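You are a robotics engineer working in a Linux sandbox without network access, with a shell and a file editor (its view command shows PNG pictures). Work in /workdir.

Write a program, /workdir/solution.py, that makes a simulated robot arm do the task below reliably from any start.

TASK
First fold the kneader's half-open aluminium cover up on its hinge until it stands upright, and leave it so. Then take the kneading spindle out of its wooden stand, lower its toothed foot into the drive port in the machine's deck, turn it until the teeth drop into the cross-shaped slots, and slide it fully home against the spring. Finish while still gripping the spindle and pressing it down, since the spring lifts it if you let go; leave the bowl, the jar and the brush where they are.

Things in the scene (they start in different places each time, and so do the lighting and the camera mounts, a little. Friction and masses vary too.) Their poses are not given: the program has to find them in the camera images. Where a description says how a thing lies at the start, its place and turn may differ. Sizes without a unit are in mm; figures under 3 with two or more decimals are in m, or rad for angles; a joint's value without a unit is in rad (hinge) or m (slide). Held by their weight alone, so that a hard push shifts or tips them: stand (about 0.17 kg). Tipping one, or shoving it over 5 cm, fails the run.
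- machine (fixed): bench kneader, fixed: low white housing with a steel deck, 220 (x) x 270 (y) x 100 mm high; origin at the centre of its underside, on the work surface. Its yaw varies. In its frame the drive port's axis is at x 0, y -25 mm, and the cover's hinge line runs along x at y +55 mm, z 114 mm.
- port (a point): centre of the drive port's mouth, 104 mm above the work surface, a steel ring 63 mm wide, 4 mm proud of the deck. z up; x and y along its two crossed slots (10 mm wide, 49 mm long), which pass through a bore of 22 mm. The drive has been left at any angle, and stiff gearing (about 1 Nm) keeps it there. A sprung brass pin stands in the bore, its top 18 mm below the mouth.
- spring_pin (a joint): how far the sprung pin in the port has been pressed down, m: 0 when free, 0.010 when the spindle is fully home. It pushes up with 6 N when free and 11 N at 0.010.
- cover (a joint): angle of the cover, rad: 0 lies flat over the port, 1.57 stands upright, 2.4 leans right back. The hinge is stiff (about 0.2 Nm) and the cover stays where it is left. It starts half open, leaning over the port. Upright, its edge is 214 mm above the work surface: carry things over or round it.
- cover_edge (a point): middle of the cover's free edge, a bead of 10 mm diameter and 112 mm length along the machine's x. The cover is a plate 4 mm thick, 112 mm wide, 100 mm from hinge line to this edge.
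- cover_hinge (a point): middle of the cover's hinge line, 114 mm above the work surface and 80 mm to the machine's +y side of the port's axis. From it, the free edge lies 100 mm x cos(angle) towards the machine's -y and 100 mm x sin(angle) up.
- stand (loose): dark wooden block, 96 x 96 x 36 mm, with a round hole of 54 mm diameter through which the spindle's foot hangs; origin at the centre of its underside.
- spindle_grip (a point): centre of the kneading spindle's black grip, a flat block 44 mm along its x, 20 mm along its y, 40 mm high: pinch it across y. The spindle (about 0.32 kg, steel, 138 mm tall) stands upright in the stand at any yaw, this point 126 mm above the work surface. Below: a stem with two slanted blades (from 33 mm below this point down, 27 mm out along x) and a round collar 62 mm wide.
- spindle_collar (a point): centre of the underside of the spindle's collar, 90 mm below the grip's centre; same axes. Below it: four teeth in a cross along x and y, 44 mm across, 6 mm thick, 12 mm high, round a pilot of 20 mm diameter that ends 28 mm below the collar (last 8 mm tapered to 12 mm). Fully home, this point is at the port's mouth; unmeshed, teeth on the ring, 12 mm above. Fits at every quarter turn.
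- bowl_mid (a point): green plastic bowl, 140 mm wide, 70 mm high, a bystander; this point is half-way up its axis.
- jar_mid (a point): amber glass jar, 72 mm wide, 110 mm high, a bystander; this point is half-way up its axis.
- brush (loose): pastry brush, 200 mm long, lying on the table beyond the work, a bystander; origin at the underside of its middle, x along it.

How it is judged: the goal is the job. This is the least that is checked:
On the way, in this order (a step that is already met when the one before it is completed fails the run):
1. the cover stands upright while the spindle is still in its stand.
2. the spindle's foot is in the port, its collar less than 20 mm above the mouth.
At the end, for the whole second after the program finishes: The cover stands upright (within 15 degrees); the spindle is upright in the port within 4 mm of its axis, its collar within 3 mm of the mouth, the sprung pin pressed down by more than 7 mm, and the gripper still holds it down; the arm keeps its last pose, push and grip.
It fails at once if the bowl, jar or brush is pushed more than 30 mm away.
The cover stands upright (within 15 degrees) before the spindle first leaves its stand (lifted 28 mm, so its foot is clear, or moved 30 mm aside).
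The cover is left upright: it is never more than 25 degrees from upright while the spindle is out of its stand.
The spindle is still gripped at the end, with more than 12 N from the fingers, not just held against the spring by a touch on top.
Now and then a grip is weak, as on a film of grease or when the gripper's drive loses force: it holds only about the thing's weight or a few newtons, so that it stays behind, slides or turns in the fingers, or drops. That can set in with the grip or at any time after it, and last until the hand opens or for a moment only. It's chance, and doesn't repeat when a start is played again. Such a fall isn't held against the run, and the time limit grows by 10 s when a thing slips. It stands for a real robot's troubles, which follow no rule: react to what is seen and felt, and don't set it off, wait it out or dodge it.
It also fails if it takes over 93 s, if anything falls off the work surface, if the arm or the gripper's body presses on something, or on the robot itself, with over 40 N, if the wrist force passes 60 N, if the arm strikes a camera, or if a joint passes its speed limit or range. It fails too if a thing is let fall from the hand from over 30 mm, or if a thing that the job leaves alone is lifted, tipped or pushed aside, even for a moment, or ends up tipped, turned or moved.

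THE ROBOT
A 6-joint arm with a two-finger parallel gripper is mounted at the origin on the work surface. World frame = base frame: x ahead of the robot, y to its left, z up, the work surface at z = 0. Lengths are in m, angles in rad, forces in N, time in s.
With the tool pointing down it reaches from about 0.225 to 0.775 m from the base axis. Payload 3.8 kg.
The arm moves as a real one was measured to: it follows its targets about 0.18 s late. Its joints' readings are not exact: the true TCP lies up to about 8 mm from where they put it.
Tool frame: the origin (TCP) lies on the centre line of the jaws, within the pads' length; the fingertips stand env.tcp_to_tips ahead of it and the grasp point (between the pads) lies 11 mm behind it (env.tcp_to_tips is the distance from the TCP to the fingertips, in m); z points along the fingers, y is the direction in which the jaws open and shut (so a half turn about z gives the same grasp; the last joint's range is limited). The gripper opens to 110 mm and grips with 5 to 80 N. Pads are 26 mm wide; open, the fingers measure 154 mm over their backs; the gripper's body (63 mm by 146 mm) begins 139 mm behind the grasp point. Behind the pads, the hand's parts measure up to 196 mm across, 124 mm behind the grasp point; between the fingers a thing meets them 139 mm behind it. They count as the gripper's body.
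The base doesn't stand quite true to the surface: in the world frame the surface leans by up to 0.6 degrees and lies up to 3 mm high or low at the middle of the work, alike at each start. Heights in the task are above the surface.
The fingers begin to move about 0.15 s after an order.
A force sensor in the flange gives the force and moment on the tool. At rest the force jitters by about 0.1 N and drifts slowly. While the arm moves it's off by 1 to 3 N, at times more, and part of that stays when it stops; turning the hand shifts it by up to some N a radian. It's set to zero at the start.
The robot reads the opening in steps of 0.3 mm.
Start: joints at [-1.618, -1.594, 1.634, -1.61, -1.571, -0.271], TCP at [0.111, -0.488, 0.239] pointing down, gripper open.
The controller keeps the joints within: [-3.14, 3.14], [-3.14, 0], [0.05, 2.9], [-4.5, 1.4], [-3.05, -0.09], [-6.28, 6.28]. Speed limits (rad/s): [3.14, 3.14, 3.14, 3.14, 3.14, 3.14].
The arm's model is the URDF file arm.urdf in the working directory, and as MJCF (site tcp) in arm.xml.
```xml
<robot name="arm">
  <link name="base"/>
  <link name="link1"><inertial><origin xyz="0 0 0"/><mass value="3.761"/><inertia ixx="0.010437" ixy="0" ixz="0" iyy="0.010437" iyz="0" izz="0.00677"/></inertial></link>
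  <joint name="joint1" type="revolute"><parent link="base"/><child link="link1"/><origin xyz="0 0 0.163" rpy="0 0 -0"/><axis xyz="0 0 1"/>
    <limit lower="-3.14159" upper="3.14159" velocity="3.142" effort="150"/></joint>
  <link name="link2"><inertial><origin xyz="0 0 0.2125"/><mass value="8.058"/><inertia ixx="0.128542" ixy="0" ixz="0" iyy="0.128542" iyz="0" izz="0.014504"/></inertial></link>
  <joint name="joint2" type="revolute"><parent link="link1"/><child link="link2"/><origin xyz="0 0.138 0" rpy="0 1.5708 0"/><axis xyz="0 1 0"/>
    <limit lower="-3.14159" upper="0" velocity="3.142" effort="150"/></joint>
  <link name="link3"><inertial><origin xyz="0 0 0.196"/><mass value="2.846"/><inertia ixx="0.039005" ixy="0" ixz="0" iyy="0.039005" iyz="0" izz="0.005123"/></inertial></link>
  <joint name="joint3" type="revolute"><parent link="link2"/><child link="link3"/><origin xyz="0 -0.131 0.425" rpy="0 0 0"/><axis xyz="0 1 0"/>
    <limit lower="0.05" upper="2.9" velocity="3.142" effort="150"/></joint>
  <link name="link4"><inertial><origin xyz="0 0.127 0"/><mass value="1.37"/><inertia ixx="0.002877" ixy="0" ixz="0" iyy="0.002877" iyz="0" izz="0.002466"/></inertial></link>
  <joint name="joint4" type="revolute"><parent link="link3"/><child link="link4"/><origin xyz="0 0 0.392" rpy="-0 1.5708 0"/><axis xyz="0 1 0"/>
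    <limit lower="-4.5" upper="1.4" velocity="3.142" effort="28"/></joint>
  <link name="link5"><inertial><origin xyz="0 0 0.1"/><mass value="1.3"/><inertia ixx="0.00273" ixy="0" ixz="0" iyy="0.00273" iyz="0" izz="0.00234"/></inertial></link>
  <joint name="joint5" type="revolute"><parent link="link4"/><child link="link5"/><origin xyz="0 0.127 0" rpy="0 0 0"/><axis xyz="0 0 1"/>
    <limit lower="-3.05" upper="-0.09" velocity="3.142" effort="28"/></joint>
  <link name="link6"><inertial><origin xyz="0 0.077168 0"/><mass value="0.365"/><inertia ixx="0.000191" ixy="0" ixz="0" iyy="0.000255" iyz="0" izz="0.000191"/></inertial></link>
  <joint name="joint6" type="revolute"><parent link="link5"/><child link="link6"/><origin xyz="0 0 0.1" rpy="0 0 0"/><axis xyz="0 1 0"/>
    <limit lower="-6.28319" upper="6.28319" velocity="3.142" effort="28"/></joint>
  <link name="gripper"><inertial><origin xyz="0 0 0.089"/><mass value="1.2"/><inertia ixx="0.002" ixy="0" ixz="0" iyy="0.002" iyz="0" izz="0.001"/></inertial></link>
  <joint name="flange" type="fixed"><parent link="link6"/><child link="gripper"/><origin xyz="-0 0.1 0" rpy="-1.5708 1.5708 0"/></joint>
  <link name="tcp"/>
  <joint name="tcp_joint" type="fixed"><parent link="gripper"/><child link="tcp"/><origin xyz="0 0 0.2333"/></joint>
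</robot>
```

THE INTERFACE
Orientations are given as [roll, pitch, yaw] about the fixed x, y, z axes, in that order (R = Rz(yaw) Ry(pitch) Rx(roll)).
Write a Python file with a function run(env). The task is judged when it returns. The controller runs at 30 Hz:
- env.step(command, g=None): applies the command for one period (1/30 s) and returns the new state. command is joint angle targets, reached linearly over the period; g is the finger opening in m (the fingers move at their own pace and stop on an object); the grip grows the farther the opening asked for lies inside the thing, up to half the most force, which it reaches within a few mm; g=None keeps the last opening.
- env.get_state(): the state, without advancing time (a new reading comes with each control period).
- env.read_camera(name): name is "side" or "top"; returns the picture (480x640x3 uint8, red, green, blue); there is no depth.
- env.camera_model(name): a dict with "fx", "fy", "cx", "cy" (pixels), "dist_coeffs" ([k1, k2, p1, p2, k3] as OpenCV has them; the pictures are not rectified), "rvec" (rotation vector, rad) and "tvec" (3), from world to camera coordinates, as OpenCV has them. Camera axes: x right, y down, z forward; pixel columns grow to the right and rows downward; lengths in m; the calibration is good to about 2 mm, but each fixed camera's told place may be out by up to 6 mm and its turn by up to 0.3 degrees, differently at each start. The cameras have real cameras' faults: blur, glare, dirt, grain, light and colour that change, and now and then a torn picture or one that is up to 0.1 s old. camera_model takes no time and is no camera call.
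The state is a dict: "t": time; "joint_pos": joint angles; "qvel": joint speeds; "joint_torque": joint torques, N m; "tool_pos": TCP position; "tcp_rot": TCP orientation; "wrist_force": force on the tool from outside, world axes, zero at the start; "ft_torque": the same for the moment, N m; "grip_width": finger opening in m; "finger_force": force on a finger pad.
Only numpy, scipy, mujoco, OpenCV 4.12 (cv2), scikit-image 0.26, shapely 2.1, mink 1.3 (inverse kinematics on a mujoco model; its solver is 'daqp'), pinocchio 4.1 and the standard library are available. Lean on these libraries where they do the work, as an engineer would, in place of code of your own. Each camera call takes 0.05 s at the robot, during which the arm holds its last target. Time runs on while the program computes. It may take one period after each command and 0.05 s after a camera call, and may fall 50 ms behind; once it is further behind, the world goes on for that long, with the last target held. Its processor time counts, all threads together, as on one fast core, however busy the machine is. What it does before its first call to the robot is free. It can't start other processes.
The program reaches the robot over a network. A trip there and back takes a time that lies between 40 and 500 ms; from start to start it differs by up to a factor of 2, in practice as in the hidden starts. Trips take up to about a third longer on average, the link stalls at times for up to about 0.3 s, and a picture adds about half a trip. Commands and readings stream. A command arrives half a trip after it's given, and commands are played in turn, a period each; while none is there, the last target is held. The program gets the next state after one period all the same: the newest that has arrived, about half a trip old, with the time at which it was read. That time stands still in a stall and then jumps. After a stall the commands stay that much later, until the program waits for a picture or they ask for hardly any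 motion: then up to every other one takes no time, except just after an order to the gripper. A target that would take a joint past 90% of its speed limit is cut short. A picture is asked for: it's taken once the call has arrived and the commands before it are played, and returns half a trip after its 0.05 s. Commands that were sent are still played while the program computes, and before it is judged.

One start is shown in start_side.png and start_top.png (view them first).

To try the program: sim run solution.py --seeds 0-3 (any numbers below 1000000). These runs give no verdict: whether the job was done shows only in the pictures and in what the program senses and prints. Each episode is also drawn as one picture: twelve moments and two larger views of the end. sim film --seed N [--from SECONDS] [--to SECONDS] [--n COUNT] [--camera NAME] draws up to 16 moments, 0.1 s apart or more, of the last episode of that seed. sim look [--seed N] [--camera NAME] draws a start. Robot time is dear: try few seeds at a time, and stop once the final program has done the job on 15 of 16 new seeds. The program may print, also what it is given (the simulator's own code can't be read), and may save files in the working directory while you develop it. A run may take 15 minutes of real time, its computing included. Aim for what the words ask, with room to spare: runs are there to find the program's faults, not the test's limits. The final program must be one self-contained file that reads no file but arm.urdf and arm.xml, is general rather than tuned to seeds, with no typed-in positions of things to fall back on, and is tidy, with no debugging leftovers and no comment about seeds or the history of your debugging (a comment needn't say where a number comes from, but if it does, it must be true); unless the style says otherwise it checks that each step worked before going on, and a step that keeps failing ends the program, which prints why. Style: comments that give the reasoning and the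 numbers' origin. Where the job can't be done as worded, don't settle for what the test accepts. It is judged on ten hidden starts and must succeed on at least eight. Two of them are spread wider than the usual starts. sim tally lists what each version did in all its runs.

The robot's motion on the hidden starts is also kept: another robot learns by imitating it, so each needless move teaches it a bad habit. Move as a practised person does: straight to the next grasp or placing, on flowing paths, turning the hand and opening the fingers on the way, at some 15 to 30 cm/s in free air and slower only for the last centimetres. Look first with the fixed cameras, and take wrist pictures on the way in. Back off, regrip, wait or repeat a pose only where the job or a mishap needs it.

View /workdir/start_side.png

View /workdir/start_top.png

```bash
cd /workdir; ls -la; cat arm.xml; sim --help; nproc; which python python3; python3 --version
```

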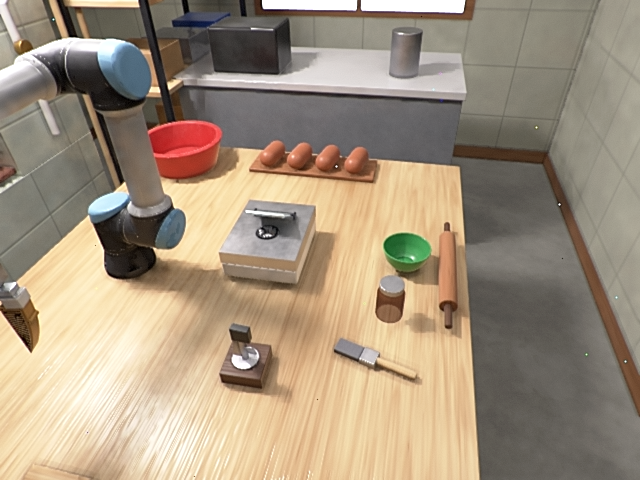

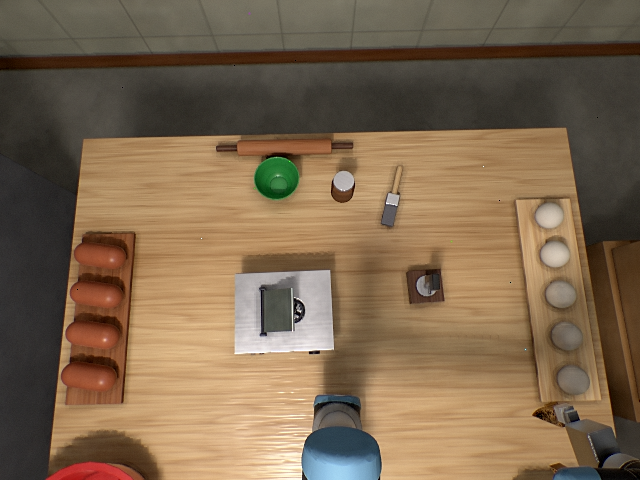

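```text
total 852
drwxr-xr-x  3 agent agent   4096 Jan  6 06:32 .
drwxr-xr-x 23 root  root    4096 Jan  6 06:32 ..
-rw-r--r--  1 agent agent   2853 Jan  1  1970 arm.urdf
-rw-r--r--  1 agent agent   1907 Jan  1  1970 arm.xml
drwxr-xr-x  2 agent agent   4096 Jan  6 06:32 pics
-rw-r--r--  1 agent agent 433672 Jan  1  1970 start_side.png
-rw-r--r--  1 agent agent 413766 Jan  1  1970 start_top.png
<mujoco model="arm">
  <compiler angle="radian" eulerseq="XYZ"/>
  <worldbody>
    <body name="link1" pos="0 0 0.163" euler="0 0 -0">
      <joint name="joint1" axis="0 0 1" range="-3.14159 3.14159" armature="2.93"/>
      <inertial pos="0 0 0" mass="3.761" fullinertia="0.010437 0.010437 0.00677 0 0 0"/>
      <body name="link2" pos="0 0.138 0" euler="0 1.5708 0">
        <joint name="joint2" axis="0 1 0" range="-3.14159 0" armature="2.94"/>
        <inertial pos="0 0 0.2125" mass="8.058" fullinertia="0.128542 0.128542 0.014504 0 0 0"/>
        <body name="link3" pos="0 -0.131 0.425" euler="0 0 0">
          <joint name="joint3" axis="0 1 0" range="0.05 2.9" armature="2.6"/>
          <inertial pos="0 0 0.196" mass="2.846" fullinertia="0.039005 0.039005 0.005123 0 0 0"/>
          <body name="link4" pos="0 0 0.392" euler="-0 1.5708 0">
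            <joint name="joint4" axis="0 1 0" range="-4.5 1.4" armature="0.307"/>
            <inertial pos="0 0.127 0" mass="1.37" fullinertia="0.002877 0.002877 0.002466 0 0 0"/>
            <body name="link5" pos="0 0.127 0" euler="0 0 0">
              <joint name="joint5" axis="0 0 1" range="-3.05 -0.09" armature="0.302"/>
              <inertial pos="0 0 0.1" mass="1.3" fullinertia="0.00273 0.00273 0.00234 0 0 0"/>
              <body name="link6" pos="0 0 0.1" euler="0 0 0">
                <joint name="joint6" axis="0 1 0" range="-6.28319 6.28319" armature="0.292"/>
                <inertial pos="0 0.077168 0" mass="0.365" fullinertia="0.000191 0.000255 0.000191 0 0 0"/>
                <body name="gripper" pos="-0 0.1 0" euler="-1.5708 1.5708 0">
                  <inertial pos="0 0 0.089" mass="1.2" diaginertia="0.002 0.002 0.001"/>
                  <site name="tcp" pos="0 0 0.2333"/>
                </body>
              </body>
            </body>
          </body>
        </body>
      </body>
    </body>
  </worldbody>
</mujoco>usage: sim [-h] {run,look,film,tally} ...

positional arguments:
  {run,look,film,tally}

options:
  -h, --help            show this help message and exit
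4
/bin/python
/bin/python3
Python 3.13.15
```

```bash
cd /workdir; for c in run look film tally; do sim $c --help; done; ls pics; sim tally
```

```text
usage: sim run [-h] [--seeds SEEDS] [--film] program

positional arguments:
  program

options:
  -h, --help     show this help message and exit
  --seeds SEEDS
  --film
usage: sim look [-h] [--seed SEED] [--camera CAMERA]

options:
  -h, --help       show this help message and exit
  --seed SEED
  --camera CAMERA
usage: sim film [-h] [--seed SEED] [--from START] [--to STOP] [--n N]
                [--camera CAMERA]

options:
  -h, --help       show this help message and exit
  --seed SEED
  --from START
  --to STOP
  --n N
  --camera CAMERA
usage: sim tally [-h] [program]

positional arguments:
  program

options:
  -h, --help  show this help message and exit
no runs yet
```

```bash
cd /workdir; mkdir -p data dev; cat > dev/cap.py <<'E'
import numpy as np, pickle, time, os
def run(env):
    out={'cams':{n:env.camera_model(n) for n in ('side','top')},'im':{'side':[],'top':[]}}
    s=env.get_state(); print(s, env.tcp_to_tips, [a for a in dir(env) if not a.startswith('_')])
    for k in range(3):
        for n in ('side','top'):
            out['im'][n].append(env.read_camera(n)); print(n, env.get_state()['t'])
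    print(out['cams'])
    pickle.dump(out,open('/workdir/data/cap_%d.pkl'%time.time_ns(),'wb'))
E
time sim run dev/cap.py --seeds 0-1; ls data pics; sim look --seed 2
```

```text
seed 0: ran (3.87 s)
  peaks (forces smoothed over 0.04 s; joint_speed as a share of its limit): {'wrist_N': 0.04, 'joint_speed': 0.0}
  printed:
    {'t': 0.0, 'joint_pos': array([-1.618308, -1.594296,  1.6338  , -1.610304, -1.5708  , -0.271308]), 'qvel': array([ 0.00127621, -0.00085396, -0.00241993, -0.0001292 , -0.00166065,
           -0.00022843]), 'joint_torque': array([ 1.72607940e-01, -2.34817083e+01, -2.45323496e+01, -2.84833586e+00,
           -1.97018180e-03,  1.97789336e-02]), 'tool_pos': array([ 0.11096937, -0.48752947,  0.23910148]), 'tcp_rot': array([-3.14158813e+00,  2.55445470e-06,  1.79459265e+00]), 'wrist_force': array([0., 0., 0.]), 'ft_torque': array([-6.35418095e-05, -8.94053560e-04,  5.40822296e-04]), 'finger_force': 0.0, 'grip_width': 0.110398} 0.008 ['MotionError', 'camera_model', 'get_state', 'read_camera', 'step', 'tcp_to_tips']
    side 0.2667
    top 0.7167
    side 1.1417
    top 1.5917
    side 2.0083
    top 2.4333
    {'side': {'fx': 435.06, 'fy': 434.46, 'cx': 317.55, 'cy': 239.66, 'dist_coeffs': array([-0.05533,  0.06123, -0.00026,  0.00124, -0.02078]), 'rvec': array([ 2.23514549,  0.21558725, -0.12609959]), 'tvec': array([-0.58328139,  0.05012851,  1.31643149])}, 'top': {'fx': 414.6066666666666, 'fy': 414.6066666666666, 'cx': 319.5, 'cy': 239.5, 'dist_coeffs': array([-0.,  0.,  0.,  0.,  0.]), 'rvec': array([ 2.13200099, -2.08485902,  0.23109193]), 'tvec': array([0.00977735, 0.60585566, 1.1581278 ])}}
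seed 1: ran (3.47 s)
  peaks (forces smoothed over 0.04 s; joint_speed as a share of its limit): {'wrist_N': 0.04, 'joint_speed': 0.0}
  printed:
    {'t': 0.0, 'joint_pos': array([-1.618296, -1.594296,  1.6338  , -1.610304, -1.5708  , -0.271296]), 'qvel': array([-0.00041229,  0.00033632, -0.0020598 ,  0.00078539,  0.00303791,
            0.00190207]), 'joint_torque': array([  0.1833164 , -23.54646234, -24.5079092 ,  -2.84100239,
             0.05259776,   0.04601174]), 'tool_pos': array([ 0.11097522, -0.48752814,  0.23910148]), 'tcp_rot': array([-3.14158813e+00,  2.55450898e-06,  1.79459265e+00]), 'wrist_force': array([0., 0., 0.]), 'ft_torque': array([0.01036259, 0.00690799, 0.00390474]), 'finger_force': 0.0, 'grip_width': 0.110398} 0.008 ['MotionError', 'camera_model', 'get_state', 'read_camera', 'step', 'tcp_to_tips']
    side 0.25
    top 0.6
    side 1.0
    top 1.3417
    side 1.725
    top 2.0583
    {'side': {'fx': 435.06, 'fy': 434.46, 'cx': 317.55, 'cy': 239.66, 'dist_coeffs': array([-0.05533,  0.06123, -0.00026,  0.00124, -0.02078]), 'rvec': array([ 2.21331079,  0.25609625, -0.14165751]), 'tvec': array([-0.56685316,  0.05173977,  1.33229816])}, 'top': {'fx': 414.6066666666666, 'fy': 414.6066666666666, 'cx': 319.5, 'cy': 239.5, 'dist_coeffs': array([-0.,  0.,  0.,  0.,  0.]), 'rvec': array([ 1.988403  , -2.22279929,  0.25027377]), 'tvec': array([0.0813047 , 0.60316224, 1.13731859])}}
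2 run
data:
cap_1799217214256345651.pkl
cap_1799217214379609476.pkl

pics:
picture: /workdir/pics/look_1.png

real	0m13.488s
user	0m0.030s
sys	0m0.014s
```

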